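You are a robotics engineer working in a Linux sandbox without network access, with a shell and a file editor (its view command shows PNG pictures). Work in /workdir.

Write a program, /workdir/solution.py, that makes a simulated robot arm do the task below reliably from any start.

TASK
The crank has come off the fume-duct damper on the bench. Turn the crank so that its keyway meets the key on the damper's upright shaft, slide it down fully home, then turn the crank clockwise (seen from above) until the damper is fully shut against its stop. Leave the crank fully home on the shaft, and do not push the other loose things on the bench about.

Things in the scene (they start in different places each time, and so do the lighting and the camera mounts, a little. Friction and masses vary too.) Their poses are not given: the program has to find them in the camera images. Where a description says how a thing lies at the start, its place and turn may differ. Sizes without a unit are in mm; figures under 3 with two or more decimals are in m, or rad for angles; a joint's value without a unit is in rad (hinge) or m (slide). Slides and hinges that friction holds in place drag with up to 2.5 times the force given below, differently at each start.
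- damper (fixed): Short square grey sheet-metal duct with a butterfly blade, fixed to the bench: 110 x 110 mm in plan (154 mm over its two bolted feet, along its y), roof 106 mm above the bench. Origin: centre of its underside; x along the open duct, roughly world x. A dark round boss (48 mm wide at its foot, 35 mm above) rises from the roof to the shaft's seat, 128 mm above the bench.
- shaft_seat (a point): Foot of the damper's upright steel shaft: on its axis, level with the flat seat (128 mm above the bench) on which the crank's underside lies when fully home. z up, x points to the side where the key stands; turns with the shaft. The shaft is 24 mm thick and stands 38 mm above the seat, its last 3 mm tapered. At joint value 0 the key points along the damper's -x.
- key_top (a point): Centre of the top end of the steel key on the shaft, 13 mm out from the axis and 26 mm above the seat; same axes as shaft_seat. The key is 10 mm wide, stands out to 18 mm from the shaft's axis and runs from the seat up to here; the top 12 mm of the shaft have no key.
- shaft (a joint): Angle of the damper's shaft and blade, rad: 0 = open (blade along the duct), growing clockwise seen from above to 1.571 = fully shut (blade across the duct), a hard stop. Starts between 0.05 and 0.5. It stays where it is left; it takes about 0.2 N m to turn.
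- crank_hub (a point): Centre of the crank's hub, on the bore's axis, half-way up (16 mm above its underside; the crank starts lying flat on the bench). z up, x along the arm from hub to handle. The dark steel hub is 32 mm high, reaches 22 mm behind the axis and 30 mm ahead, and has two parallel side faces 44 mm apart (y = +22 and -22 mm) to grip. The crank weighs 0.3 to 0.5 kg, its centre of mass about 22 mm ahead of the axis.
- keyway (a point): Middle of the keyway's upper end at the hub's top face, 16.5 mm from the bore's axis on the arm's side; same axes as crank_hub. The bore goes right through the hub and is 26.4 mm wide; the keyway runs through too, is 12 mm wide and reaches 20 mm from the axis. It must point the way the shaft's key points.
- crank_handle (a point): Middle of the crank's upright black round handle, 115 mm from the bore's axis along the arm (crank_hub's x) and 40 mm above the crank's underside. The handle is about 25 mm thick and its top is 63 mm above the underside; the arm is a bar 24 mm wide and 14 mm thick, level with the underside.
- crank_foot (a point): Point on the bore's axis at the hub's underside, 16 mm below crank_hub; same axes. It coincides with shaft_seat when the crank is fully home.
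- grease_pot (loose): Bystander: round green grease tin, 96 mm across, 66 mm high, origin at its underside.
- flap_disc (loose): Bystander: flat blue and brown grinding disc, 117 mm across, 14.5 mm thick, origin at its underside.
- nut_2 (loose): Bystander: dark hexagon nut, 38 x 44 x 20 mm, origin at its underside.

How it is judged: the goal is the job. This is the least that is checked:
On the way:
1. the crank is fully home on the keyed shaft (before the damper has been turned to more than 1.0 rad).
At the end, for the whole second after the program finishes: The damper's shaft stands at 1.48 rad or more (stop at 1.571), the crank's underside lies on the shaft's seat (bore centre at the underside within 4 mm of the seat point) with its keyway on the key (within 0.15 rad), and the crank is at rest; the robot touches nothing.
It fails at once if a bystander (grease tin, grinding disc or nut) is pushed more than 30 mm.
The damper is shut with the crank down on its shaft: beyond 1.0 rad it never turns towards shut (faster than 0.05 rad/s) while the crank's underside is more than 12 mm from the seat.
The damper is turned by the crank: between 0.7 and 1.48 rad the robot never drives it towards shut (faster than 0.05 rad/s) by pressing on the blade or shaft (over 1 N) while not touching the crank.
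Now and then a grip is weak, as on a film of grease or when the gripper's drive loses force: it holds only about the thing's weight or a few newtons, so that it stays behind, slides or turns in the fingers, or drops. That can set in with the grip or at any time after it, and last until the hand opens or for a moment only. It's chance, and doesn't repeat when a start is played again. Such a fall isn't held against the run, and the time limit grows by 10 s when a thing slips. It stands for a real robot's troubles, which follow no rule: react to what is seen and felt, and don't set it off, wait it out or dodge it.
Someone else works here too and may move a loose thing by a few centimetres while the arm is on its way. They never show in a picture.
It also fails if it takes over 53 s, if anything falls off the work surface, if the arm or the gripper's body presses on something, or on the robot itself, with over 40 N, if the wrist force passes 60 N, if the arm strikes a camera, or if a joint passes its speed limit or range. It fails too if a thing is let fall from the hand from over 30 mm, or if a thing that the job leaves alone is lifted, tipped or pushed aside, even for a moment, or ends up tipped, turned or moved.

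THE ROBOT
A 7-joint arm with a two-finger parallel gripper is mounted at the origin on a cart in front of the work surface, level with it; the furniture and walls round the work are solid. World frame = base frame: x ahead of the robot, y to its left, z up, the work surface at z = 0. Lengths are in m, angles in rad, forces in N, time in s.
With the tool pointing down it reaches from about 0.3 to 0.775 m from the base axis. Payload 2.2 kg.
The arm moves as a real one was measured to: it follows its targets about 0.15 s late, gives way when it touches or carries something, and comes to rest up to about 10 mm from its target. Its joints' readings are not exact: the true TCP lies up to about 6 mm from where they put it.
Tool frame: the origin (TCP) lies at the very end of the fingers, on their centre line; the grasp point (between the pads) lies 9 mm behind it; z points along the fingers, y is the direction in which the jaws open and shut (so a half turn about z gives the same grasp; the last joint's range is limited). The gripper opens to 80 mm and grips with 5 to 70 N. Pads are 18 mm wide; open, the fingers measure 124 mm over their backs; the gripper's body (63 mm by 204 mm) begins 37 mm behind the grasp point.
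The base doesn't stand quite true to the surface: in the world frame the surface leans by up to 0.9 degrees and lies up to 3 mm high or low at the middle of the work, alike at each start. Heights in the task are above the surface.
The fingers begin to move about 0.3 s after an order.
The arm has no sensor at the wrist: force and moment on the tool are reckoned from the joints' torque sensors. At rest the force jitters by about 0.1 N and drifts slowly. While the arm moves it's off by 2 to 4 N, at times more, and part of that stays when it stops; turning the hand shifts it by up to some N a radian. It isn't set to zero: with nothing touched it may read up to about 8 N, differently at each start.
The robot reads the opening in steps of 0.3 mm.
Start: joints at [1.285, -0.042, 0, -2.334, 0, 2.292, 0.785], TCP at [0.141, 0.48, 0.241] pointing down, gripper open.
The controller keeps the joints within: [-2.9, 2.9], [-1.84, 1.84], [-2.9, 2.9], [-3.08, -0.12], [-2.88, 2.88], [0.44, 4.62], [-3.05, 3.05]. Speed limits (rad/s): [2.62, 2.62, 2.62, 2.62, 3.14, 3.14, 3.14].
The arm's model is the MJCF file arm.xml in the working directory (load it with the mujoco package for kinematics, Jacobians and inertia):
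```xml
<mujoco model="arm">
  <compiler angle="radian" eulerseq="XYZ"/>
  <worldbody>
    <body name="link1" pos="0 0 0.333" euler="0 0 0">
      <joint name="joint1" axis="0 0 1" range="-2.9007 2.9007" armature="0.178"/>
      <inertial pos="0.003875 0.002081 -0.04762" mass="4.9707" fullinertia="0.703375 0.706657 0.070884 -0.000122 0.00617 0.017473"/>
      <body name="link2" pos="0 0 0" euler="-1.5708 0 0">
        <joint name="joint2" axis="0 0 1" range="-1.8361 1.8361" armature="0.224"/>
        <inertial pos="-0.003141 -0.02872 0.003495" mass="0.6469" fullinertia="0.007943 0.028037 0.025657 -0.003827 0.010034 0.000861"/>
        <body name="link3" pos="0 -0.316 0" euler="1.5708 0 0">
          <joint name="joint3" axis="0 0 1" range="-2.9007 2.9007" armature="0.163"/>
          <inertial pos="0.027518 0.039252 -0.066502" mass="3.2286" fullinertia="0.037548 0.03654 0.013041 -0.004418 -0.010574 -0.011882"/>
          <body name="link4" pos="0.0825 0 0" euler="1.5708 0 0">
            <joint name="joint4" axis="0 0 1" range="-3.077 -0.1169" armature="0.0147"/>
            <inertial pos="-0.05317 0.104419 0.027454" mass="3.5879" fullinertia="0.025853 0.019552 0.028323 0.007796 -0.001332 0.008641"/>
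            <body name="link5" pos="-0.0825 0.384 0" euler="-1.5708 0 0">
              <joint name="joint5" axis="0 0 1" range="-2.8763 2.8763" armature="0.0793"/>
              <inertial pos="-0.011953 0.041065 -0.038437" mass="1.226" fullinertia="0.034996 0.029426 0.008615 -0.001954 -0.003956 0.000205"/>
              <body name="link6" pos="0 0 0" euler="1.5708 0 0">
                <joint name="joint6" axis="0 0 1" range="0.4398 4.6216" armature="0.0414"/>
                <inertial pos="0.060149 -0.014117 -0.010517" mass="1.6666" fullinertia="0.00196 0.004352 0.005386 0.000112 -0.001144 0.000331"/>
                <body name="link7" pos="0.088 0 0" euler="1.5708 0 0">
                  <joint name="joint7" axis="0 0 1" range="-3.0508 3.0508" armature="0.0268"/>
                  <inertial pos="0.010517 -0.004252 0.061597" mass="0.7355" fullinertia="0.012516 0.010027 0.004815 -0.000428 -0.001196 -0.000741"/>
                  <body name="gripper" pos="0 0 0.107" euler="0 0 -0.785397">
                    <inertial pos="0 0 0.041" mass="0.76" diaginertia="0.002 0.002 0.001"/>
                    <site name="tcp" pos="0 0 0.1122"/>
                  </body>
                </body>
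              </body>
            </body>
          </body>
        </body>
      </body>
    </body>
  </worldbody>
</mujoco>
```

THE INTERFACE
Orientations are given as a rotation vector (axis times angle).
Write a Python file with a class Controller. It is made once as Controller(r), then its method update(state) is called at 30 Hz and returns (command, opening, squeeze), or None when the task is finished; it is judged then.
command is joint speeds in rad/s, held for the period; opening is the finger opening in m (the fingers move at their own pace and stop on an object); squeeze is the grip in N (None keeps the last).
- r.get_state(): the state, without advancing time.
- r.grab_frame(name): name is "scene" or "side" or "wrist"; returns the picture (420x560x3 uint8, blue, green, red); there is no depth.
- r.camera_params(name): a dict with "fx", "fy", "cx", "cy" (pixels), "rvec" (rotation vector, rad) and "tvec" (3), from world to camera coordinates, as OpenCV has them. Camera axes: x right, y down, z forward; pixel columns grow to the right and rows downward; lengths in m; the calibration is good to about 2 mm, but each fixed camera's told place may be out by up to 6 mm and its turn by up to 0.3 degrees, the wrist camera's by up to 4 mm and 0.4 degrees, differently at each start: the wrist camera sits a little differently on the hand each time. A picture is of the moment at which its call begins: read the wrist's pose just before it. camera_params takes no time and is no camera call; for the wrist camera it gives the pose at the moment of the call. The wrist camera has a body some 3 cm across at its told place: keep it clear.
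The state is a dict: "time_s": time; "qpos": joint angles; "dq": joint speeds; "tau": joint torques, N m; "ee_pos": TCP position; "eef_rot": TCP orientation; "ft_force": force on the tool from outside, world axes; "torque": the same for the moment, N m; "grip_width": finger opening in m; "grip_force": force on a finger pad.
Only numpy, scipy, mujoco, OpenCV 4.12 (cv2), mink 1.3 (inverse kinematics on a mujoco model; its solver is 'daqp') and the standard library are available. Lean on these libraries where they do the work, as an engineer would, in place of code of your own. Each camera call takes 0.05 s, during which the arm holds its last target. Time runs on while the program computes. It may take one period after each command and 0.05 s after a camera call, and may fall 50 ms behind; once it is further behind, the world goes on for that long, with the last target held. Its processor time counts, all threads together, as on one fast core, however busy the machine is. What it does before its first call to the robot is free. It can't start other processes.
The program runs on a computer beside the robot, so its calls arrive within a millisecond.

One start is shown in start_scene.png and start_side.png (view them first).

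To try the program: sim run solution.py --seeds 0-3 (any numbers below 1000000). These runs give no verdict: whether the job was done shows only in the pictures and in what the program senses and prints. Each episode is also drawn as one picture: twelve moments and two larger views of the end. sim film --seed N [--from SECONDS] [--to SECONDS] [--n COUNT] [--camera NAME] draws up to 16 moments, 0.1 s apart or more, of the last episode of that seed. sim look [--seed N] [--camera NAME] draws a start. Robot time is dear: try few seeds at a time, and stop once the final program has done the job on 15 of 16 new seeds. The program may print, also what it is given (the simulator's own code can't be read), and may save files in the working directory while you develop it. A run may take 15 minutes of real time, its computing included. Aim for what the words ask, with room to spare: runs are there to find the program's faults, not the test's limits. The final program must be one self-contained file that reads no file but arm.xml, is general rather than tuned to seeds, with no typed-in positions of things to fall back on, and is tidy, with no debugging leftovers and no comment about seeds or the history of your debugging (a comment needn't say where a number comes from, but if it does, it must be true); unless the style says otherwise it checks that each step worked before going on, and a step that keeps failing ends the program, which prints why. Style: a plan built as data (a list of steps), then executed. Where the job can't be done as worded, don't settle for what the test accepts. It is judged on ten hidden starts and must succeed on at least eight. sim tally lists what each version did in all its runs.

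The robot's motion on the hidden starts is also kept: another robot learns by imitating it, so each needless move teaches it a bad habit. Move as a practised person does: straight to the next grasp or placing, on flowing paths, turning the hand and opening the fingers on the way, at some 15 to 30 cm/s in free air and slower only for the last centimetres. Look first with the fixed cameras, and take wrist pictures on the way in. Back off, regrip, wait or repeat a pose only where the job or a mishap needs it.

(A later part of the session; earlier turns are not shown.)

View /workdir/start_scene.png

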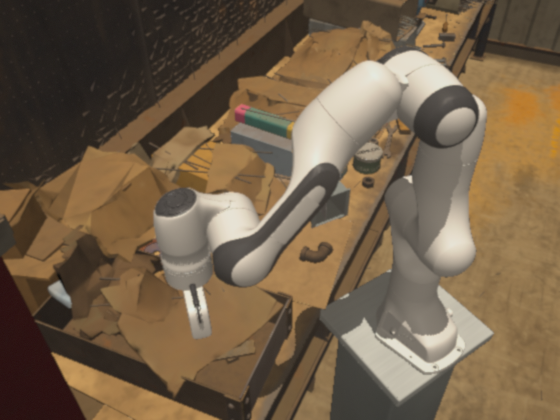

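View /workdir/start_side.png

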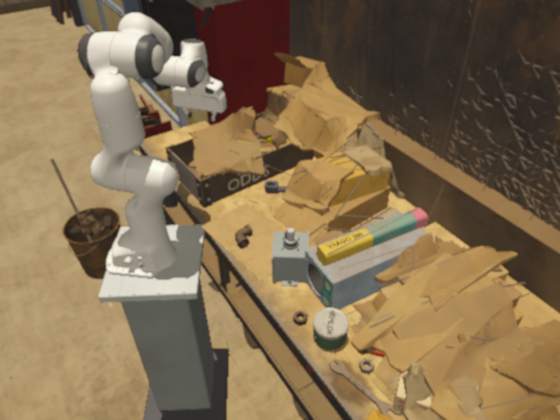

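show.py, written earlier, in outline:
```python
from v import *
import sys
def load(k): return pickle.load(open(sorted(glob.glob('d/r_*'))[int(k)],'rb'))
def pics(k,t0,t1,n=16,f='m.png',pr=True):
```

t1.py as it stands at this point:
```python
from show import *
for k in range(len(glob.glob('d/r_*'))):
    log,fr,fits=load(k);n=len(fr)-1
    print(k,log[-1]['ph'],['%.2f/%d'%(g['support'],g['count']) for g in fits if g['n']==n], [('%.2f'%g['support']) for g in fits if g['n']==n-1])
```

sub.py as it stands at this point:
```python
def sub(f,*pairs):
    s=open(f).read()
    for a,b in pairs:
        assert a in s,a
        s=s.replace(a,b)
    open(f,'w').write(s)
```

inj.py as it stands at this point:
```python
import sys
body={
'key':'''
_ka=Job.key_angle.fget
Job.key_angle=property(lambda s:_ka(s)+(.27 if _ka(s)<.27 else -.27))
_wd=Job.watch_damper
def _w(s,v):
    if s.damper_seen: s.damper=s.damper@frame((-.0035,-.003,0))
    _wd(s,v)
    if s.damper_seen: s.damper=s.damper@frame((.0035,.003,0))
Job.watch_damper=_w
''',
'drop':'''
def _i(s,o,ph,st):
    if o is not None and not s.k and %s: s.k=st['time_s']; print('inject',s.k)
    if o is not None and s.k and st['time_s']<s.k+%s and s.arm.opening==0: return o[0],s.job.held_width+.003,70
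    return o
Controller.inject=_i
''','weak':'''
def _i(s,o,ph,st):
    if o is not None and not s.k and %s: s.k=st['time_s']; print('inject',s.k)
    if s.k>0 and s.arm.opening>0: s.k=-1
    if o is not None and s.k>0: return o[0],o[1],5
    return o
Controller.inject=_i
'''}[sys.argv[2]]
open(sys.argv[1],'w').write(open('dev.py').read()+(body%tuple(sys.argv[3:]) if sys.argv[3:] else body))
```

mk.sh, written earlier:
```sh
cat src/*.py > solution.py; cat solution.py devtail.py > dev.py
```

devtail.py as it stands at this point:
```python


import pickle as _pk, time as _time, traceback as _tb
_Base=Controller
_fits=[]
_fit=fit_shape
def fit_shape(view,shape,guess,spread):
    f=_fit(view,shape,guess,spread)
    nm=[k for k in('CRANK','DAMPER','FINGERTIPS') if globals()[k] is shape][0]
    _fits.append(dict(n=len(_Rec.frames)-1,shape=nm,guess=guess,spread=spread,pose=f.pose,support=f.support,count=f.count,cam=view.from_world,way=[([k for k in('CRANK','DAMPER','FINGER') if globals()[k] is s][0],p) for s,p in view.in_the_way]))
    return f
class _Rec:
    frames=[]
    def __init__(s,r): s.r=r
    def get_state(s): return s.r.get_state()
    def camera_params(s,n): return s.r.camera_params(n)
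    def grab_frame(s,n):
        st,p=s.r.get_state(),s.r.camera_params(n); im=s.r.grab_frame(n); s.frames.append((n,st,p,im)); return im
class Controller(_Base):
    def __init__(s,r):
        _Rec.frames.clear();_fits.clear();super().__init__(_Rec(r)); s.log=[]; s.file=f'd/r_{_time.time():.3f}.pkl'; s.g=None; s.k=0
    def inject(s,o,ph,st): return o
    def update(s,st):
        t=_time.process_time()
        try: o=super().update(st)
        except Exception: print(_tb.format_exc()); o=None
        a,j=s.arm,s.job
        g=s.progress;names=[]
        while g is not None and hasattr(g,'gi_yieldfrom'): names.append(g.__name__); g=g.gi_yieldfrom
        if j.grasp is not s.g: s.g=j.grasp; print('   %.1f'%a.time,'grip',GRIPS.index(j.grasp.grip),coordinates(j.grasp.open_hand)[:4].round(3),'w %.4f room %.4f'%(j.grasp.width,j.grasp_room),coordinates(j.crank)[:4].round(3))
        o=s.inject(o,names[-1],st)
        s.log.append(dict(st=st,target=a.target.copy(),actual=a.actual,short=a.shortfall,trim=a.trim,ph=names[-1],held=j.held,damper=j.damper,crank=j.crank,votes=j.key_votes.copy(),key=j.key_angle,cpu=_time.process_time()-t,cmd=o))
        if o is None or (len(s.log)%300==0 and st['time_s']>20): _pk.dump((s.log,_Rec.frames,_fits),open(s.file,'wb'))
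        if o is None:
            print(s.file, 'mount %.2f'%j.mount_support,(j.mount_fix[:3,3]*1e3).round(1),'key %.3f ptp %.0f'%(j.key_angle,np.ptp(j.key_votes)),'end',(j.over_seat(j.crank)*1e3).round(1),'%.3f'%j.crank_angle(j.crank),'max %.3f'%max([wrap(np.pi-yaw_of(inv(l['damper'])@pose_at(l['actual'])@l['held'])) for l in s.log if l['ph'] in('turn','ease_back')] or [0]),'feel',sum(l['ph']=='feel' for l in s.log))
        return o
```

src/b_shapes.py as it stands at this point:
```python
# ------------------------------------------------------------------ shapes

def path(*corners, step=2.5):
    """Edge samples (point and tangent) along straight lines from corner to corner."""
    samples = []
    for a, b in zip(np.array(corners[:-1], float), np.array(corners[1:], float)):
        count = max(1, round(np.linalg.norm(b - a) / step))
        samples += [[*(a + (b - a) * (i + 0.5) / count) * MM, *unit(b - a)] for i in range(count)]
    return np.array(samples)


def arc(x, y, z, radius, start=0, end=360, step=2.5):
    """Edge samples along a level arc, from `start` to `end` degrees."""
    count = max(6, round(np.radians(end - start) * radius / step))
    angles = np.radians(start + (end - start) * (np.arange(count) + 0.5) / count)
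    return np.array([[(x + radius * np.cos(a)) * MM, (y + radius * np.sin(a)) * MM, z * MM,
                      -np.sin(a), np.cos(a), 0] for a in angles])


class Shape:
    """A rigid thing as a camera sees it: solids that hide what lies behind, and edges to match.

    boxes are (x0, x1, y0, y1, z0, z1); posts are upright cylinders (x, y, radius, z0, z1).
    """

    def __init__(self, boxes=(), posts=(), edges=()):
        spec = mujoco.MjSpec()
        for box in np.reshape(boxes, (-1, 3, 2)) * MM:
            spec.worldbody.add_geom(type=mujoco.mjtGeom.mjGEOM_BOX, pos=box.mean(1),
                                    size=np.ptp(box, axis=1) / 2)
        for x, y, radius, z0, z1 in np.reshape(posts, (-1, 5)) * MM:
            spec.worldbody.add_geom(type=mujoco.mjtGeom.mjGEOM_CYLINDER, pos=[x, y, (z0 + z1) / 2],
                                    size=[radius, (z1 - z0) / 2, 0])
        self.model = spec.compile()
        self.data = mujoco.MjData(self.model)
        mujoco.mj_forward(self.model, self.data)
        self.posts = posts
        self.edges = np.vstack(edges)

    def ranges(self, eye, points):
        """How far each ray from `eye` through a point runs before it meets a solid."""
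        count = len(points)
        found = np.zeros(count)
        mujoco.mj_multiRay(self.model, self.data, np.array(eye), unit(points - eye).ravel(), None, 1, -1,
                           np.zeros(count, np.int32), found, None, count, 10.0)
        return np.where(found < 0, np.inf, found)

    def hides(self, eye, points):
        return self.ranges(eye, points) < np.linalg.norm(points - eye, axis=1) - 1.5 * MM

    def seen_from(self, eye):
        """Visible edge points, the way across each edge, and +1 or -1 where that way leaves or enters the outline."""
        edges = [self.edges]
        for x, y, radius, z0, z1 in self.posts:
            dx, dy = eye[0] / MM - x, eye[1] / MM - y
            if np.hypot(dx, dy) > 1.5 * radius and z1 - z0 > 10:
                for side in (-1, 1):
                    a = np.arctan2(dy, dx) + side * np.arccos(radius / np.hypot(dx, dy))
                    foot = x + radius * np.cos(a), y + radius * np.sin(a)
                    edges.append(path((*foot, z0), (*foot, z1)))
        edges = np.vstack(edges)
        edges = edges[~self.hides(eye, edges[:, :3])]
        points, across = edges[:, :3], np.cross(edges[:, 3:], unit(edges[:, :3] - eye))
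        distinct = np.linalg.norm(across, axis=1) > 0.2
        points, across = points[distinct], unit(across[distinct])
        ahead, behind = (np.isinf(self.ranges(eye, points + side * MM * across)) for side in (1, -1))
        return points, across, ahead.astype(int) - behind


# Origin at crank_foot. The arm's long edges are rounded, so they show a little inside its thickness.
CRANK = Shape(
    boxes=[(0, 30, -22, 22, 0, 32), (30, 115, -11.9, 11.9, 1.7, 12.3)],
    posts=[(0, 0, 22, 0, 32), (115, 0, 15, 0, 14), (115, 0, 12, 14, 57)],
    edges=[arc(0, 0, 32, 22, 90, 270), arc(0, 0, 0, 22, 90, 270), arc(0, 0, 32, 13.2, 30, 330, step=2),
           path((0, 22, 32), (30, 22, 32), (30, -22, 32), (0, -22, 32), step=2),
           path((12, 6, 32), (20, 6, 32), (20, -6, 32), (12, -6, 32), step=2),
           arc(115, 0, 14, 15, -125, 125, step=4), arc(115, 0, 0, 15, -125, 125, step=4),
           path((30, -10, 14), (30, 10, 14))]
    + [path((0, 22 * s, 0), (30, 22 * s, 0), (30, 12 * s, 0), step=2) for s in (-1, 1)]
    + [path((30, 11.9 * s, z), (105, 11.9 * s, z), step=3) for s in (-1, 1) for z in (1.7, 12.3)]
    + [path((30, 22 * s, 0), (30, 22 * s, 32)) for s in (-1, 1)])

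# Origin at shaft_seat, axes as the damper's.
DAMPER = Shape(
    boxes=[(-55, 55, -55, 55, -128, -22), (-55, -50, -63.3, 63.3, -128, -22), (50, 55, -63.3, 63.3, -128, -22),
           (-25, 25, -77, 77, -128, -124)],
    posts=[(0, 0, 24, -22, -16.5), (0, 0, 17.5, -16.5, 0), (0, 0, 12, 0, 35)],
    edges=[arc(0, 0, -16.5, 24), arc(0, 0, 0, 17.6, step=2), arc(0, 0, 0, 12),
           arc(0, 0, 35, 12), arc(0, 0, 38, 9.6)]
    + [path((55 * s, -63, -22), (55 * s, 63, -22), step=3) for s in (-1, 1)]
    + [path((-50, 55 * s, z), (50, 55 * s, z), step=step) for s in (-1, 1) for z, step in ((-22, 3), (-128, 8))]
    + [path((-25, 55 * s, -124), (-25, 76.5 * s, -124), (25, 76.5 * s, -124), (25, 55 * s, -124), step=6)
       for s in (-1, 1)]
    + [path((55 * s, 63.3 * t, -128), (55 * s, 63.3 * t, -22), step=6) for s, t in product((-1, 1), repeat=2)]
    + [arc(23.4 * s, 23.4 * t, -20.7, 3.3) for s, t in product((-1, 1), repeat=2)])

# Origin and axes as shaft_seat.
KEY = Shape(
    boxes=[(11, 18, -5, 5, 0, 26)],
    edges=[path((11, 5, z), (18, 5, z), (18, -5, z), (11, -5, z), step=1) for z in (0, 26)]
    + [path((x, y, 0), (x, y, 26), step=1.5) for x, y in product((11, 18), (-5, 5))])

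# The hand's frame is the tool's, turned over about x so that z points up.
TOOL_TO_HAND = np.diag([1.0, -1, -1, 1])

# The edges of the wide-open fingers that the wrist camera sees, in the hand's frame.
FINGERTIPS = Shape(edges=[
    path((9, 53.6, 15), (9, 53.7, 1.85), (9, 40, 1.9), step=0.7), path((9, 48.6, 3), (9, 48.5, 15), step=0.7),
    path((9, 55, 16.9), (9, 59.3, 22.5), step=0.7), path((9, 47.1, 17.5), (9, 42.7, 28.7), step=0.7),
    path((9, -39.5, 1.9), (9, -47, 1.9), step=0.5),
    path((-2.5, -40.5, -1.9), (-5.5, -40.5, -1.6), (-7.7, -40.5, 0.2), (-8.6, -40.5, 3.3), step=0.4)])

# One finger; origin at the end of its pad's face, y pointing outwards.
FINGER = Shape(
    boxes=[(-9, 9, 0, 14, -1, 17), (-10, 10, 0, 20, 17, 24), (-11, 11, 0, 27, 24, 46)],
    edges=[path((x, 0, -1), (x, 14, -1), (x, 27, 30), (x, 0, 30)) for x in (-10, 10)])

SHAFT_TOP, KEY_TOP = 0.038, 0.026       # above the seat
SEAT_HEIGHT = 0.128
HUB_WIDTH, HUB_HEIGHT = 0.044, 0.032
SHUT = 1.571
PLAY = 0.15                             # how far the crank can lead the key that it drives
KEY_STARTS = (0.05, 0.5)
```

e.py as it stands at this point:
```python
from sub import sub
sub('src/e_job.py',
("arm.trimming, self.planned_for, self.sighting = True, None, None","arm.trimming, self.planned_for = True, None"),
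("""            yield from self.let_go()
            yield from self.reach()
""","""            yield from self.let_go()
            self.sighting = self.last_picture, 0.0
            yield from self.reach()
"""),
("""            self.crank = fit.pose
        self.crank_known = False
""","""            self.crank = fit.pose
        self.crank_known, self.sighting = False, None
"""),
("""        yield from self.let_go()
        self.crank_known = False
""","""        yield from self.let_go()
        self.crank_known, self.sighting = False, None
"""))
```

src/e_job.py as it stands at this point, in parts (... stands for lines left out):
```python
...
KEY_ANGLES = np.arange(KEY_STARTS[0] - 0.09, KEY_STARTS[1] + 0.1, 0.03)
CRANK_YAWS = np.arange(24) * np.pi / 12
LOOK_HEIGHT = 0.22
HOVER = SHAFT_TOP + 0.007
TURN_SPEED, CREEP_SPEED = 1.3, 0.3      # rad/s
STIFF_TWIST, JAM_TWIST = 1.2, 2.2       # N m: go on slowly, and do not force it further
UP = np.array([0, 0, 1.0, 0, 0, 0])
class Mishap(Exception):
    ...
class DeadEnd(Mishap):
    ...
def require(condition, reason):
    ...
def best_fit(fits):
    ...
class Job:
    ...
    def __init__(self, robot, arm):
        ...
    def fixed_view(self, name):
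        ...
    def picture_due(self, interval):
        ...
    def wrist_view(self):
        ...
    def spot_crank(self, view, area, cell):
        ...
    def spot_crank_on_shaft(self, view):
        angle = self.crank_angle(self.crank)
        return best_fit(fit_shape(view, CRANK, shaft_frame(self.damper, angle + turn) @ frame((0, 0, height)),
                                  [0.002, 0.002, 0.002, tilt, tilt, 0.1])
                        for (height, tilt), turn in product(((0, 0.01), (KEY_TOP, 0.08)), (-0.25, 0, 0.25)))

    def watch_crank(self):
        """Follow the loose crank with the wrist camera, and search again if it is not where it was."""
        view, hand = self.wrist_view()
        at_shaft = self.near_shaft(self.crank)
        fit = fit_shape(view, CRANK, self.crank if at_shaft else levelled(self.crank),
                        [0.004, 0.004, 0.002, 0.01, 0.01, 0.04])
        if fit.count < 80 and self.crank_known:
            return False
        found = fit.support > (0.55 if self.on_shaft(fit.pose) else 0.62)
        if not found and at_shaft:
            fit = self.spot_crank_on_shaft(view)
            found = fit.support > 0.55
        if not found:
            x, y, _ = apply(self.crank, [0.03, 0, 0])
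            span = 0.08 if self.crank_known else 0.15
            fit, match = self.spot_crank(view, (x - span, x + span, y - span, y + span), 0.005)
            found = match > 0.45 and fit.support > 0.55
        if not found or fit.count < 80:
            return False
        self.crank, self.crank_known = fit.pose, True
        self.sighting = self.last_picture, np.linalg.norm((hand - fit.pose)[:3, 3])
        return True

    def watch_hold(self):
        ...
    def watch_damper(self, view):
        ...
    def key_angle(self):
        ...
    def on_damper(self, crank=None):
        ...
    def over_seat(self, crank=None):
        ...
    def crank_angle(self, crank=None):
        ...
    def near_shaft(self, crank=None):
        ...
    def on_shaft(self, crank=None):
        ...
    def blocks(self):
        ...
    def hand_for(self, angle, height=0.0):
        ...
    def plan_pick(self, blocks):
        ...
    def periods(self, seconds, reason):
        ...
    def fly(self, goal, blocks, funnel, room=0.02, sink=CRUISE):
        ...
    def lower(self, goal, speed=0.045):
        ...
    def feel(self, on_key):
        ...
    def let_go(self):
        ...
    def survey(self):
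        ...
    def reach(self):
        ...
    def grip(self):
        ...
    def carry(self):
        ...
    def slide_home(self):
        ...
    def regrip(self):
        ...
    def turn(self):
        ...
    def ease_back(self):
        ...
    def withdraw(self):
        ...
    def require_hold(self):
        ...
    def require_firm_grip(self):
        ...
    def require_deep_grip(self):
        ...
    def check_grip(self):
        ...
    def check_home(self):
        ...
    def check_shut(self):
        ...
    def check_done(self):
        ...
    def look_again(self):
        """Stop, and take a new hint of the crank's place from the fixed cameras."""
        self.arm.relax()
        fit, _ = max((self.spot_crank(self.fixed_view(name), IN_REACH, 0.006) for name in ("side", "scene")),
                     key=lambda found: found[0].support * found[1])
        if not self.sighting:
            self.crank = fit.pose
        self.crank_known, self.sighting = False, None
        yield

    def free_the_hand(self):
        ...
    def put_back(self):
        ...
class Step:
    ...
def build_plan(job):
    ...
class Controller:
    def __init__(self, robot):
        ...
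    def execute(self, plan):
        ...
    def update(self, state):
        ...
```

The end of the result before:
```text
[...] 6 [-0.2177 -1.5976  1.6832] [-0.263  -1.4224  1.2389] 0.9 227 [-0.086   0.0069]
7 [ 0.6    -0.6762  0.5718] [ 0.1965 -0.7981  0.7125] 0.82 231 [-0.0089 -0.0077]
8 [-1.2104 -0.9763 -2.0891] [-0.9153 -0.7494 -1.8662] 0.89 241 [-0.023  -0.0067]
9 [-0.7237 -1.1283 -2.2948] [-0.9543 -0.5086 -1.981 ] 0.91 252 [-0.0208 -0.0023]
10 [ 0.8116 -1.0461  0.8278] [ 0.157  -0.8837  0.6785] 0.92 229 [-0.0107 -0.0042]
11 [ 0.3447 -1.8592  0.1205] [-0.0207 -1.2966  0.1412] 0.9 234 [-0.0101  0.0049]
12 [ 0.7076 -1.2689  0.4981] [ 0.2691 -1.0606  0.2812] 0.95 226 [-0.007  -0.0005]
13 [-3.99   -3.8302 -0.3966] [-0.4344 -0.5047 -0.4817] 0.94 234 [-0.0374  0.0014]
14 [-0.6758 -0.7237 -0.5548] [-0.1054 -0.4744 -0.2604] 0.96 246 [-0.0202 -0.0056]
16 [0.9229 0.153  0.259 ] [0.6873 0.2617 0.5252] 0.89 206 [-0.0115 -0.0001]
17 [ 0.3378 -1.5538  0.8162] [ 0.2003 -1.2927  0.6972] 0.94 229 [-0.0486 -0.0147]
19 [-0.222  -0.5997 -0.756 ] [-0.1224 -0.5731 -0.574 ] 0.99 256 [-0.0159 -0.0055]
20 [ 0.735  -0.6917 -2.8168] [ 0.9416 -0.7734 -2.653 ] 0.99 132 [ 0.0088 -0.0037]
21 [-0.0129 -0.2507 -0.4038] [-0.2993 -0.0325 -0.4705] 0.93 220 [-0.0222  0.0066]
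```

```bash
cd /workdir && sim run solution.py --seeds 104-109 | grep -vE "done: (look|reach|grip|carry|slide|have|turn|centre)|printed:|drawn"
```

```text
seed 104: ran (13.99 s, 0.16 s of it while the program computed)
  peaks (forces smoothed over 0.04 s; joint_speed as a share of its limit): {'wrist_N': 13.92, 'joint_speed': 0.61}
     12.6 s  done: let go and withdraw
    The damper is shut. The crank's foot is 1.8 mm from the seat and its keyway points to 1.59 rad, as the camera sees it.
seed 105: ran (16.27 s, 0.15 s of it while the program computed)
  peaks (forces smoothed over 0.04 s; joint_speed as a share of its limit): {'wrist_N': 11.75, 'joint_speed': 0.65}; upsets: ['crank was moved 29 mm at 2.4 s']
     14.9 s  done: let go and withdraw
    The damper is shut. The crank's foot is 1.0 mm from the seat and its keyway points to 1.59 rad, as the camera sees it.
seed 106: ran (29.05 s, 1.2 s of it while the program computed)
  peaks (forces smoothed over 0.04 s; joint_speed as a share of its limit): {'wrist_N': 16.39, 'joint_speed': 0.5}
     12.3 s  could not let go and withdraw: the crank is not to be seen on the shaft
     17.4 s  could not let go and withdraw: the crank is not to be seen on the shaft
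     21.7 s  could not turn the damper shut: the damper is not shut
     27.6 s  could not let go and withdraw: the crank is not to be seen on the shaft
    Giving up: could not let go and withdraw: the crank is not to be seen on the shaft
seed 107: ran (13.17 s, 0.1 s of it while the program computed)
  peaks (forces smoothed over 0.04 s; joint_speed as a share of its limit): {'wrist_N': 9.69, 'joint_speed': 0.44}
     11.8 s  done: let go and withdraw
    The damper is shut. The crank's foot is 0.9 mm from the seat and its keyway points to 1.56 rad, as the camera sees it.
seed 108: ran (15.59 s, 0.11 s of it while the program computed)
  peaks (forces smoothed over 0.04 s; joint_speed as a share of its limit): {'wrist_N': 10.43, 'joint_speed': 0.66}; upsets: ['crank was moved 27 mm at 1.4 s']
     14.2 s  done: let go and withdraw
    The damper is shut. The crank's foot is 0.4 mm from the seat and its keyway points to 1.58 rad, as the camera sees it.
seed 109: ran (13.1 s, 0.1 s of it while the program computed)
  peaks (forces smoothed over 0.04 s; joint_speed as a share of its limit): {'wrist_N': 10.97, 'joint_speed': 0.6}
     11.8 s  done: let go and withdraw
    The damper is shut. The crank's foot is 1.3 mm from the seat and its keyway points to 1.58 rad, as the camera sees it.
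6 run
```

```bash
cd /workdir && sed -i "s/_time.time():.3f}.pkl/_time.time()+np.random.rand()*.5:.3f}.pkl/" devtail.py && sh mk.sh && sim run dev.py --seeds 106 | tail -30; python show.py p -1 10.2 13.5 8
```

View /workdir/m.png

```text
seed 106: ran (26.49 s, 1.71 s of it while the program computed)
  peaks (forces smoothed over 0.04 s; joint_speed as a share of its limit): {'wrist_N': 16.18, 'joint_speed': 0.5}
  printed:
      0.2 s  done: look over the bench
       0.2 grip 2 [ 0.004  0.     0.019 -1.571] w 0.0520 room 0.0240 [ 0.403  0.301 -0.006  1.145]
      3.2 s  done: reach for the crank
      4.0 s  done: grip the hub
      7.6 s  done: carry the crank to the shaft
      8.9 s  done: slide the crank home
      8.9 s  done: have a hold that will finish the turn
     10.8 s  done: turn the damper shut
     11.2 s  done: centre the keyway on the key
     12.4 s  could not let go and withdraw: the crank is not to be seen on the shaft
     14.0 s  done: reach for the crank
     14.7 s  done: grip the hub
     14.7 s  done: carry the crank to the shaft
     15.0 s  done: slide the crank home
     15.0 s  done: have a hold that will finish the turn
     15.9 s  done: turn the damper shut
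     16.3 s  done: centre the keyway on the key
     17.4 s  could not let go and withdraw: the crank is not to be seen on the shaft
     19.4 s  could not reach for the crank: the crank is not to be seen
     22.0 s  could not reach for the crank: the crank is not to be seen
     24.9 s  could not reach for the crank: the crank is not to be seen
    Giving up: could not reach for the crank: the crank is not to be seen
    d/r_1799226003.418.pkl mount 0.98 [ 0.6 -0.4 -1.7] key 0.465 ptp 36 end [-138.7   38.  -130.1] 0.980 max 1.740 feel 0
seed 106 drawn, picture: /workdir/pics/film_42_106.png
1 run
24 10.76 CRANK [ 0.4486 -0.1592  0.1292  1.3768 -0.0192  0.0088] 0.81 180
25 12.38 CRANK [ 0.4489 -0.1587  0.1282  1.4963 -0.0284  0.0104] 0.53 299
25 12.38 CRANK [ 0.4492 -0.1584  0.1283  1.4951 -0.0201  0.0028] 0.52 298
25 12.38 CRANK [ 0.4492 -0.1584  0.1281  1.4941 -0.0189  0.0036] 0.51 299
25 12.38 CRANK [ 0.4495 -0.1581  0.1295  1.4401 -0.0155  0.0012] 0.31 323
25 12.38 CRANK [ 0.4512 -0.1583  0.1538  1.7064 -0.0041  0.087 ] 0.12 269
25 12.38 CRANK [ 0.4522 -0.1589  0.1533  1.381  -0.0445  0.058 ] 0.14 295
25 12.38 CRANK [ 0.4536 -0.1573  0.1531  1.3849 -0.0651  0.0721] 0.16 263
25 12.38 CRANK [ 0.4149 -0.0645 -0.0022  1.8309 -0.0124  0.0064] 0.14 295
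26 12.68 CRANK [ 0.4491 -0.1584  0.129   1.4945 -0.027   0.0123] 0.54 300
26 12.68 CRANK [ 0.4494 -0.1582  0.1289  1.4947 -0.019   0.0043] 0.53 299
26 12.68 CRANK [ 0.4494 -0.1581  0.1291  1.4913 -0.0167  0.0056] 0.51 299
26 12.68 CRANK [ 0.4496 -0.158   0.1293  1.4382 -0.0148  0.0005] 0.29 325
26 12.68 CRANK [ 0.451  -0.1581  0.1545  1.7016  0.0142  0.1051] 0.18 267
26 12.68 CRANK [ 0.4528 -0.1578  0.1526  1.4279 -0.0674  0.0768] 0.20 271
26 12.68 CRANK [ 0.4536 -0.1571  0.1533  1.3764 -0.0625  0.0648] 0.17 263
26 12.68 CRANK [ 0.4172 -0.0695 -0.0024  1.8237 -0.0125  0.0031] 0.12 280
27 12.96 CRANK [ 0.4491 -0.1588  0.1286  1.4994 -0.0327  0.0105] 0.56 333
28 13.24 CRANK [ 0.449  -0.1595  0.128   1.5099 -0.0474  0.0081] 0.60 335
```

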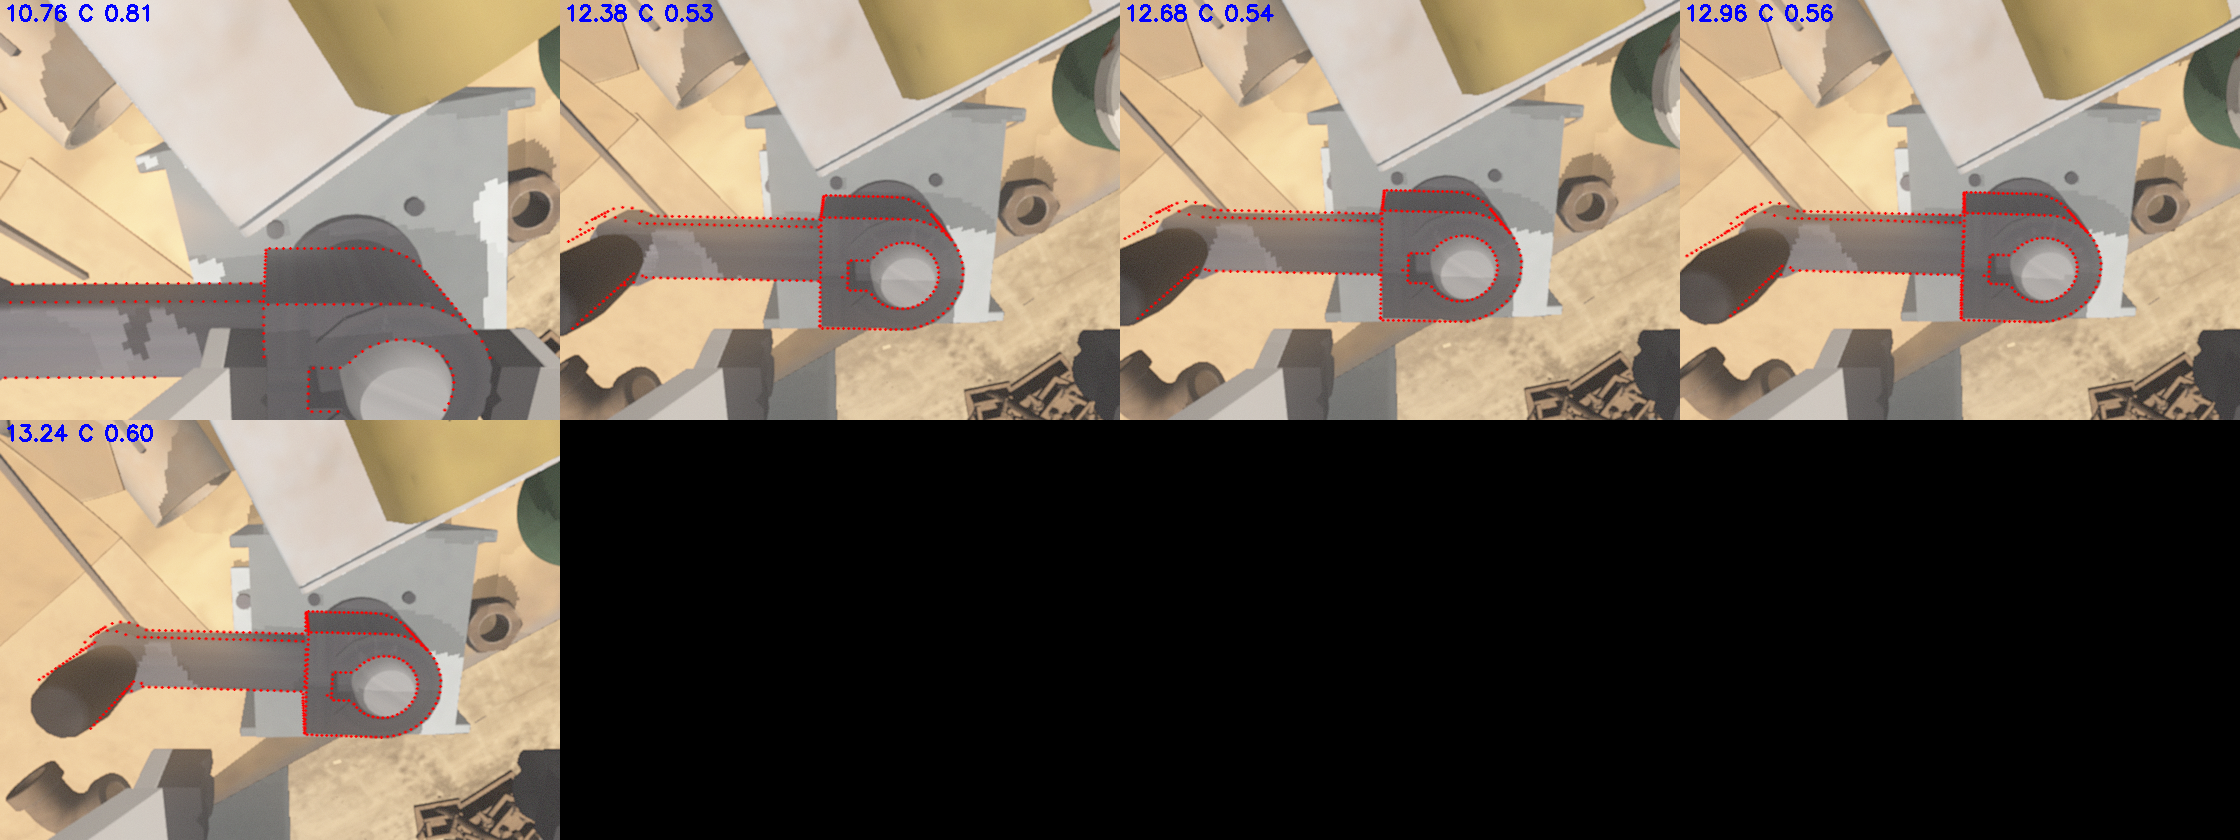

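```bash
cd /workdir && cat > t1.py <<'E'
from show import *
for k in range(2,len(glob.glob('d/r_*'))):
    log,fr,fits=load(k);ts=[l['st']['time_s'] for l in log];row=[]
    for n in sorted({g['n'] for g in fits if g['shape']=='CRANK'}):
        g=[g for g in fits if g['n']==n and g['shape']=='CRANK'][0]
        if fr[n][0]!='wrist' or abs(g['spread'][0]-.004)>1e-9 or g['spread'][2]!=.002: continue
        D=log[-1]['damper'];r=inv(D)@g['guess']
        if np.hypot(*r[:2,3])>.01 or abs(r[2,3])>.01: continue
        v=View(fr[n][3],fr[n][2],[(globals()[a],b) for a,b in g['way'] if a=='FINGER'],inv(g['cam']))
        a=wrap(np.pi-yaw_of(r));base=shaft_frame(D,a)
        fs=[fit_shape(v,CRANK,base@frame(tilt=(0,.04,0)),[.002,.002,.002,.02,.04,.05]),fit_shape(v,CRANK,g['guess'],[.003,.003,.002,.02,.05,.04]),
            best_fit(fit_shape(v,CRANK,base@frame(tilt=(0,p,0)),[.002,.002,.002,.015,.025,.05]) for p in(0,.08))]
        print(k,n,'%.2f'%g['support'],*['| %.2f %s p%.3f a%.3f'%(f.support,((inv(D)@f.pose)[:3,3]*1e3).round(1),-(inv(D)@f.pose)[2,0],wrap(np.pi-yaw_of(inv(D)@f.pose))) for f in fs])
E
python t1.py
```

```text
2 28 0.65 | 0.84 [-0.6 -1.7  0.2] p0.069 a1.583 | 0.85 [-0.5 -1.8  0.3] p0.070 a1.582 | 0.88 [-0.5 -1.9  0.4] p0.076 a1.580
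3 24 0.69 | 0.91 [-0.4 -2.1  1. ] p0.081 a1.589 | 0.90 [-0.4 -2.2  1. ] p0.082 a1.589 | 0.91 [-0.4 -2.2  1.1] p0.084 a1.588
4 25 0.56 | 0.83 [-0.2 -2.1  0.5] p0.074 a1.580 | 0.83 [-0.2 -2.1  0.5] p0.075 a1.580 | 0.83 [-0.2 -2.1  0.7] p0.078 a1.580
5 26 0.65 | 0.93 [-0.3 -2.   0.6] p0.070 a1.583 | 0.93 [-0.3 -2.   0.7] p0.071 a1.583 | 0.94 [-0.3 -2.1  0.8] p0.074 a1.582
6 29 0.58 | 0.85 [-0.2 -2.   1.6] p0.099 a1.606 | 0.85 [-0.2 -1.9  1.6] p0.099 a1.606 | 0.85 [-0.2 -2.   1.6] p0.100 a1.606
7 33 0.83 | 0.87 [ 0.2 -1.6  1.7] p0.102 a1.606 | 0.86 [ 0.3 -1.4  1.8] p0.098 a1.602 | 0.87 [ 0.6 -1.1  0.5] p0.021 a1.588
8 26 0.68 | 0.92 [-0.3 -1.7  0.7] p0.070 a1.582 | 0.92 [-0.3 -1.7  0.7] p0.070 a1.582 | 0.93 [-0.3 -1.7  0.8] p0.073 a1.581
9 29 0.63 | 0.86 [ 0.1 -2.1  0.9] p0.077 a1.597 | 0.86 [ 0.2 -2.1  1. ] p0.078 a1.597 | 0.87 [ 0.1 -2.3  1.1] p0.084 a1.595
10 27 0.78 | 0.84 [ 0.5 -1.9  1.7] p0.095 a1.579 | 0.81 [ 0.6 -1.9  1.7] p0.094 a1.578 | 0.83 [ 0.5 -1.9  1.7] p0.096 a1.579
11 30 0.81 | 0.89 [ 0.5 -2.3  1.2] p0.089 a1.600 | 0.89 [ 0.5 -2.5  1.1] p0.090 a1.600 | 0.90 [ 0.5 -2.4  1.2] p0.091 a1.600
12 30 0.75 | 0.93 [ 0.2 -2.   1.9] p0.102 a1.591 | 0.93 [ 0.2 -2.1  1.8] p0.103 a1.591 | 0.94 [ 0.2 -2.   1.9] p0.103 a1.591
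13 29 0.69 | 0.90 [-3.4 -4.5  1.5] p0.064 a1.592 | 0.92 [-3.6 -4.7  1.4] p0.069 a1.592 | 0.92 [-3.5 -4.6  1.6] p0.070 a1.591
14 21 0.46 | 0.67 [-0.4 -0.6  1. ] p0.035 a1.032 | 0.63 [-0.4 -0.7  1. ] p0.035 a1.034 | 0.65 [-0.6 -0.5  1. ] p0.028 a1.033
14 22 0.47 | 0.68 [-0.4 -0.6  1.1] p0.033 a1.033 | 0.66 [-0.5 -0.6  1.1] p0.032 a1.036 | 0.65 [-0.6 -0.5  1.1] p0.027 a1.032
14 23 0.39 | 0.61 [-0.4 -0.6  0.9] p0.037 a1.038 | 0.49 [-1.1 -0.6 -1. ] p0.046 a0.996 | 0.60 [-0.5 -0.5  0.9] p0.031 a1.041
14 24 0.85 | 0.87 [-0.5 -0.3 -0.3] p0.043 a0.884 | 0.89 [-0.6 -0.3 -0.5] p0.041 a0.884 | 0.87 [-0.7 -0.2 -0.6] p0.036 a0.885
14 25 0.92 | 0.93 [-0.4 -0.3 -0.2] p0.040 a0.884 | 0.92 [-0.5 -0.2 -0.4] p0.038 a0.884 | 0.93 [-0.6 -0.1 -0.5] p0.032 a0.885
14 26 0.87 | 0.88 [-0.7 -0.1 -0.8] p0.039 a0.880 | 0.87 [-0.7 -0.1 -0.8] p0.038 a0.881 | 0.89 [-0.5 -0.4 -0.5] p0.045 a0.880
14 27 0.93 | 0.92 [-0.5 -0.5 -0.2] p0.044 a0.886 | 0.93 [-0.5 -0.5 -0.3] p0.044 a0.886 | 0.93 [-0.6 -0.4 -0.3] p0.040 a0.886
14 31 0.77 | 0.89 [-0.9 -1.6  0.2] p0.085 a1.559 | 0.90 [-0.8 -1.7  0.4] p0.085 a1.559 | 0.90 [-0.9 -1.7  0.3] p0.087 a1.559
17 38 0.78 | 0.89 [-0.3 -1.6  1.7] p0.093 a1.639 | 0.87 [ 0.1 -1.7  1.6] p0.093 a1.634 | 0.89 [-0.3 -1.6  1.7] p0.094 a1.639
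19 25 0.50 | 0.79 [ 1.7 -0.1  0.5] p0.093 a0.394 | 0.79 [ 1.8 -0.1  0.6] p0.093 a0.394 | 0.79 [ 1.8 -0.1  0.6] p0.094 a0.395
19 26 0.53 | 0.76 [ 1.8 -0.1  0.6] p0.092 a0.396 | 0.75 [ 1.8 -0.   0.6] p0.092 a0.394 | 0.77 [ 1.8 -0.1  0.6] p0.094 a0.396
19 27 0.61 | 0.92 [ 1.8 -0.3  0.6] p0.094 a0.401 | 0.92 [ 1.8 -0.3  0.6] p0.094 a0.401 | 0.92 [ 1.8 -0.3  0.7] p0.095 a0.401
19 28 0.78 | 0.94 [ 1.3 -0.2  0.1] p0.078 a0.390 | 0.79 [ 0.4  0.8 -2.2] p0.058 a0.385 | 0.95 [ 1.5 -0.3  0.4] p0.085 a0.392
19 29 0.76 | 0.93 [ 1.2 -0.3  0.1] p0.077 a0.389 | 0.92 [ 1.   0.1 -1. ] p0.071 a0.388 | 0.93 [ 1.3 -0.3  0.3] p0.080 a0.390
19 30 0.71 | 0.91 [ 1.5 -0.6  0.3] p0.088 a0.395 | 0.92 [ 1.3 -0.5 -0.3] p0.088 a0.395 | 0.92 [ 1.6 -0.7  0.4] p0.093 a0.396
19 31 0.62 | 0.87 [ 1.8 -0.8  0.5] p0.095 a0.393 | 0.85 [ 1.7 -0.8  0.2] p0.094 a0.393 | 0.88 [ 1.8 -0.9  0.5] p0.096 a0.394
19 32 0.60 | 0.84 [ 1.9 -1.2  0.4] p0.097 a0.394 | 0.83 [ 1.7 -1.2  0.2] p0.097 a0.395 | 0.84 [ 1.9 -1.2  0.4] p0.098 a0.394
19 33 0.58 | 0.87 [ 2.1 -1.2  0.5] p0.099 a0.391 | 0.85 [ 2.1 -1.3  0.5] p0.101 a0.392 | 0.88 [ 2.1 -1.2  0.6] p0.100 a0.391
19 36 0.78 | 0.93 [-0.4 -1.6  0.5] p0.095 a1.583 | 0.93 [-0.4 -1.7  0.6] p0.095 a1.583 | 0.93 [-0.4 -1.7  0.5] p0.096 a1.583
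21 33 0.68 | 0.85 [-0.1 -1.7  1.8] p0.098 a1.582 | 0.84 [-0.1 -1.7  1.8] p0.100 a1.582 | 0.85 [-0.1 -1.8  1.8] p0.101 a1.582
22 25 0.53 | 0.76 [-0.  -2.2  0.5] p0.080 a1.584 | 0.76 [-0.1 -2.2  0.5] p0.080 a1.584 | 0.76 [-0.  -2.2  0.6] p0.082 a1.583
22 26 0.54 | 0.76 [ 0.  -2.2  0.5] p0.080 a1.583 | 0.78 [-0.  -2.2  0.5] p0.081 a1.584 | 0.77 [ 0.  -2.2  0.6] p0.083 a1.583
22 27 0.56 | 0.75 [ 0.  -2.1  0.7] p0.082 a1.583 | 0.74 [-0.  -2.2  0.7] p0.083 a1.584 | 0.74 [ 0.  -2.2  0.8] p0.085 a1.582
22 28 0.60 | 0.76 [-0.1 -2.1  0.5] p0.080 a1.584 | 0.74 [-0.2 -2.1  0.5] p0.081 a1.585 | 0.74 [-0.1 -2.2  0.7] p0.083 a1.583
22 29 0.64 | 0.75 [-0.  -2.2  0.8] p0.081 a1.584 | 0.75 [-0.1 -2.2  0.7] p0.082 a1.584 | 0.76 [ 0.  -2.2  0.8] p0.083 a1.584
22 30 0.72 | 0.80 [ 0.1 -2.4  1.1] p0.083 a1.583 | 0.80 [ 0.  -2.5  1.1] p0.084 a1.583 | 0.80 [ 0.1 -2.5  1.1] p0.085 a1.582
22 34 0.52 | 0.75 [-0.1 -2.2  0.4] p0.080 a1.586 | 0.75 [-0.2 -2.2  0.4] p0.081 a1.586 | 0.75 [-0.1 -2.3  0.5] p0.084 a1.585
22 35 0.52 | 0.74 [-0.1 -2.2  0.4] p0.081 a1.585 | 0.75 [-0.1 -2.2  0.5] p0.082 a1.586 | 0.73 [-0.1 -2.2  0.6] p0.085 a1.584
22 36 0.53 | 0.74 [-0.  -2.1  0.5] p0.082 a1.585 | 0.73 [-0.1 -2.2  0.5] p0.083 a1.586 | 0.73 [ 0.  -2.2  0.7] p0.085 a1.584
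22 37 0.53 | 0.76 [-0.1 -2.1  0.6] p0.082 a1.586 | 0.76 [-0.2 -2.1  0.6] p0.083 a1.586 | 0.76 [-0.1 -2.1  0.7] p0.085 a1.585
22 38 0.51 | 0.78 [-0.1 -2.1  0.5] p0.083 a1.585 | 0.77 [-0.2 -2.1  0.5] p0.084 a1.586 | 0.77 [-0.1 -2.2  0.6] p0.086 a1.584
22 39 0.50 | 0.80 [-0.  -2.   0.8] p0.085 a1.585 | 0.78 [-0.1 -2.   0.7] p0.085 a1.585 | 0.79 [-0.  -2.   0.8] p0.087 a1.584
22 40 0.53 | 0.77 [-0.  -1.9  0.7] p0.082 a1.585 | 0.76 [-0.1 -2.   0.7] p0.083 a1.586 | 0.77 [-0.  -2.   0.8] p0.085 a1.585
```

```bash
cd /workdir && cat > e.py <<'E'
from sub import sub
sub('src/b_shapes.py',("KEY_STARTS =","DROOP = 0.08                            # how far the crank's arm hangs down on the shaft when it is let go\nKEY_STARTS ="))
sub('src/e_job.py',
("""        return best_fit(fit_shape(view, CRANK, shaft_frame(self.damper, angle + turn) @ frame((0, 0, height)),
                                  [0.002, 0.002, 0.002, tilt, tilt, 0.1])
                        for (height, tilt), turn in product(((0, 0.01), (KEY_TOP, 0.08)), (-0.25, 0, 0.25)))
""","""        guesses = (shaft_frame(self.damper, angle + turn) @ frame((0, 0, height), tilt=(0, DROOP, 0))
                   for height, turn in product((0, KEY_TOP), (-0.25, 0, 0.25)))
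        return best_fit(fit_shape(view, CRANK, guess, [0.002, 0.002, 0.002, 0.03, 0.05, 0.1]) for guess in guesses)
"""),
("""        fit = fit_shape(view, CRANK, self.crank if at_shaft else levelled(self.crank),
                        [0.004, 0.004, 0.002, 0.01, 0.01, 0.04])
""","""        if at_shaft:
            fit = fit_shape(view, CRANK, levelled(self.crank) @ frame(tilt=(0, DROOP, 0)),
                            [0.003, 0.003, 0.002, 0.02, 0.04, 0.05])
        else:
            fit = fit_shape(view, CRANK, levelled(self.crank), [0.004, 0.004, 0.002, 0.01, 0.01, 0.04])
"""),
("        if not self.sighting:\n            self.crank = fit.pose","        if not self.sighting and not self.on_shaft(self.crank):\n            self.crank = fit.pose"))
E
python e.py && sh mk.sh && cat > t1.py <<'E'
from show import *
for k in range(2,len(glob.glob('d/r_*'))):
    log,fr,fits=load(k);row=[]
    for n in sorted({g['n'] for g in fits if g['shape']=='CRANK'}):
        g=[g for g in fits if g['n']==n and g['shape']=='CRANK'][0]
        if fr[n][0]!='wrist' or abs(g['spread'][0]-.004)>1e-9 or g['spread'][2]!=.002: continue
        D=log[-1]['damper'];r=inv(D)@g['guess']
        if np.hypot(*r[:2,3])>.01 or abs(r[2,3])>.01: continue
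        v=View(fr[n][3],fr[n][2],[(globals()[a],b) for a,b in g['way'] if a=='FINGER'],inv(g['cam']))
        j=Job(None,None);j.damper,j.crank,j.crank_known=D,g['guess'],True;j.wrist_view=lambda:(v,np.eye(4));ok=j.watch_crank()
        f=fit_shape(v,CRANK,j.crank,[1e-4]*6)
        row.append('%s %.2f z%.1f a%.2f'%('' if ok else 'LOST',f.support,j.over_seat(j.crank)[2]*1e3,j.crank_angle(j.crank)))
    print(k,*row)
E
python t1.py
```

```text
2  0.88 z0.6 a1.58
3  0.91 z1.2 a1.59
4  0.82 z0.7 a1.58
5  0.93 z0.9 a1.58
6  0.86 z1.6 a1.61
7  0.86 z1.6 a1.61
8  0.93 z0.9 a1.58
9  0.85 z1.2 a1.59
10  0.84 z1.6 a1.58
11  0.90 z1.1 a1.60
12  0.93 z1.8 a1.59
13  0.90 z1.5 a1.59
14  0.59 z0.5 a1.04  0.62 z0.6 a1.04  0.81 z-0.3 a0.90  0.87 z-0.3 a0.88  0.92 z-0.2 a0.88  0.87 z-0.5 a0.88  0.90 z-0.2 a0.89  0.90 z0.5 a1.56
15
16
17  0.89 z1.5 a1.64
18
19  0.80 z0.6 a0.39  0.75 z0.6 a0.40  0.92 z0.7 a0.40  0.92 z-0.4 a0.39  0.93 z-0.8 a0.39  0.90 z-0.2 a0.40  0.86 z0.2 a0.39  0.84 z0.2 a0.39  0.87 z0.6 a0.39  0.93 z0.7 a1.58
20
21  0.85 z1.7 a1.58
22  0.76 z0.6 a1.58  0.76 z0.6 a1.58  0.74 z0.8 a1.58  0.74 z0.6 a1.58  0.76 z0.8 a1.58  0.80 z1.1 a1.58  0.75 z0.6 a1.58  0.74 z0.6 a1.58  0.74 z0.6 a1.58  0.74 z0.7 a1.58  0.78 z0.6 a1.58  0.78 z0.8 a1.58  0.77 z0.8 a1.58
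```

```bash
cd /workdir && python inj.py t2.py weak "ph=='carry' and s.arm.actual[2]>0.15" && sim run t2.py --seeds 63; python inj.py t1.py drop "ph=='carry' and np.hypot(*s.job.over_seat()[:2])<0.012" 0.5 && sim run t1.py --seeds 64
```

```text
seed 63: ran (4.17 s, 0.5 s of it while the program computed)
  peaks (forces smoothed over 0.04 s; joint_speed as a share of its limit): {'wrist_N': 4.28, 'joint_speed': 0.38}; upsets: ['crank was moved 30 mm at 1.9 s']
  printed:
      0.2 s  done: look over the bench
       0.2 grip 0 [0.015 0.007 0.015 0.48 ] w 0.0537 room 0.0024 [ 0.42   0.385 -0.008 -1.755]
      1.9 s  could not reach for the crank: there is no room for the hand beside the crank
      2.2 s  could not reach for the crank: there is no room for the hand beside the crank
      2.5 s  could not reach for the crank: there is no room for the hand beside the crank
    Giving up: could not reach for the crank: there is no room for the hand beside the crank
    d/r_1799226156.053.pkl mount 1.00 [ 1.9 -3.1  0.2] key 0.275 ptp 0 end [ -39.2  382.6 -125.6] -1.394 max 0.000 feel 0
seed 63 drawn, picture: /workdir/pics/film_43_63.png
1 run
seed 64: ran (16.72 s, 0.16 s of it while the program computed)
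  peaks (forces smoothed over 0.04 s; joint_speed as a share of its limit): {'wrist_N': 9.21, 'joint_speed': 0.55}; upsets: ['crank was moved 25 mm at 1.3 s']
  printed:
      0.2 s  done: look over the bench
       1.3 grip 0 [0.019 0.    0.015 0.   ] w 0.0440 room 0.0107 [ 0.526  0.285 -0.006  2.36 ]
      3.4 s  done: reach for the crank
      4.2 s  done: grip the hub
    inject 7.6083
      8.6 s  could not carry the crank to the shaft: the crank slipped out of the fingers
     10.5 s  done: reach for the crank
     11.3 s  done: grip the hub
     11.3 s  done: carry the crank to the shaft
     11.6 s  done: slide the crank home
     11.6 s  done: have a hold that will finish the turn
     13.8 s  done: turn the damper shut
     14.2 s  done: centre the keyway on the key
     15.4 s  done: let go and withdraw
    The damper is shut. The crank's foot is 2.6 mm from the seat and its keyway points to 1.60 rad, as the camera sees it.
    d/r_1799226174.934.pkl mount 1.00 [ 0.3 -2.3  2.2] key 0.077 ptp 94 end [-0.3 -1.7  1.9] 1.601 max 1.726 feel 0
seed 64 drawn, picture: /workdir/pics/film_44_64.png
1 run
```

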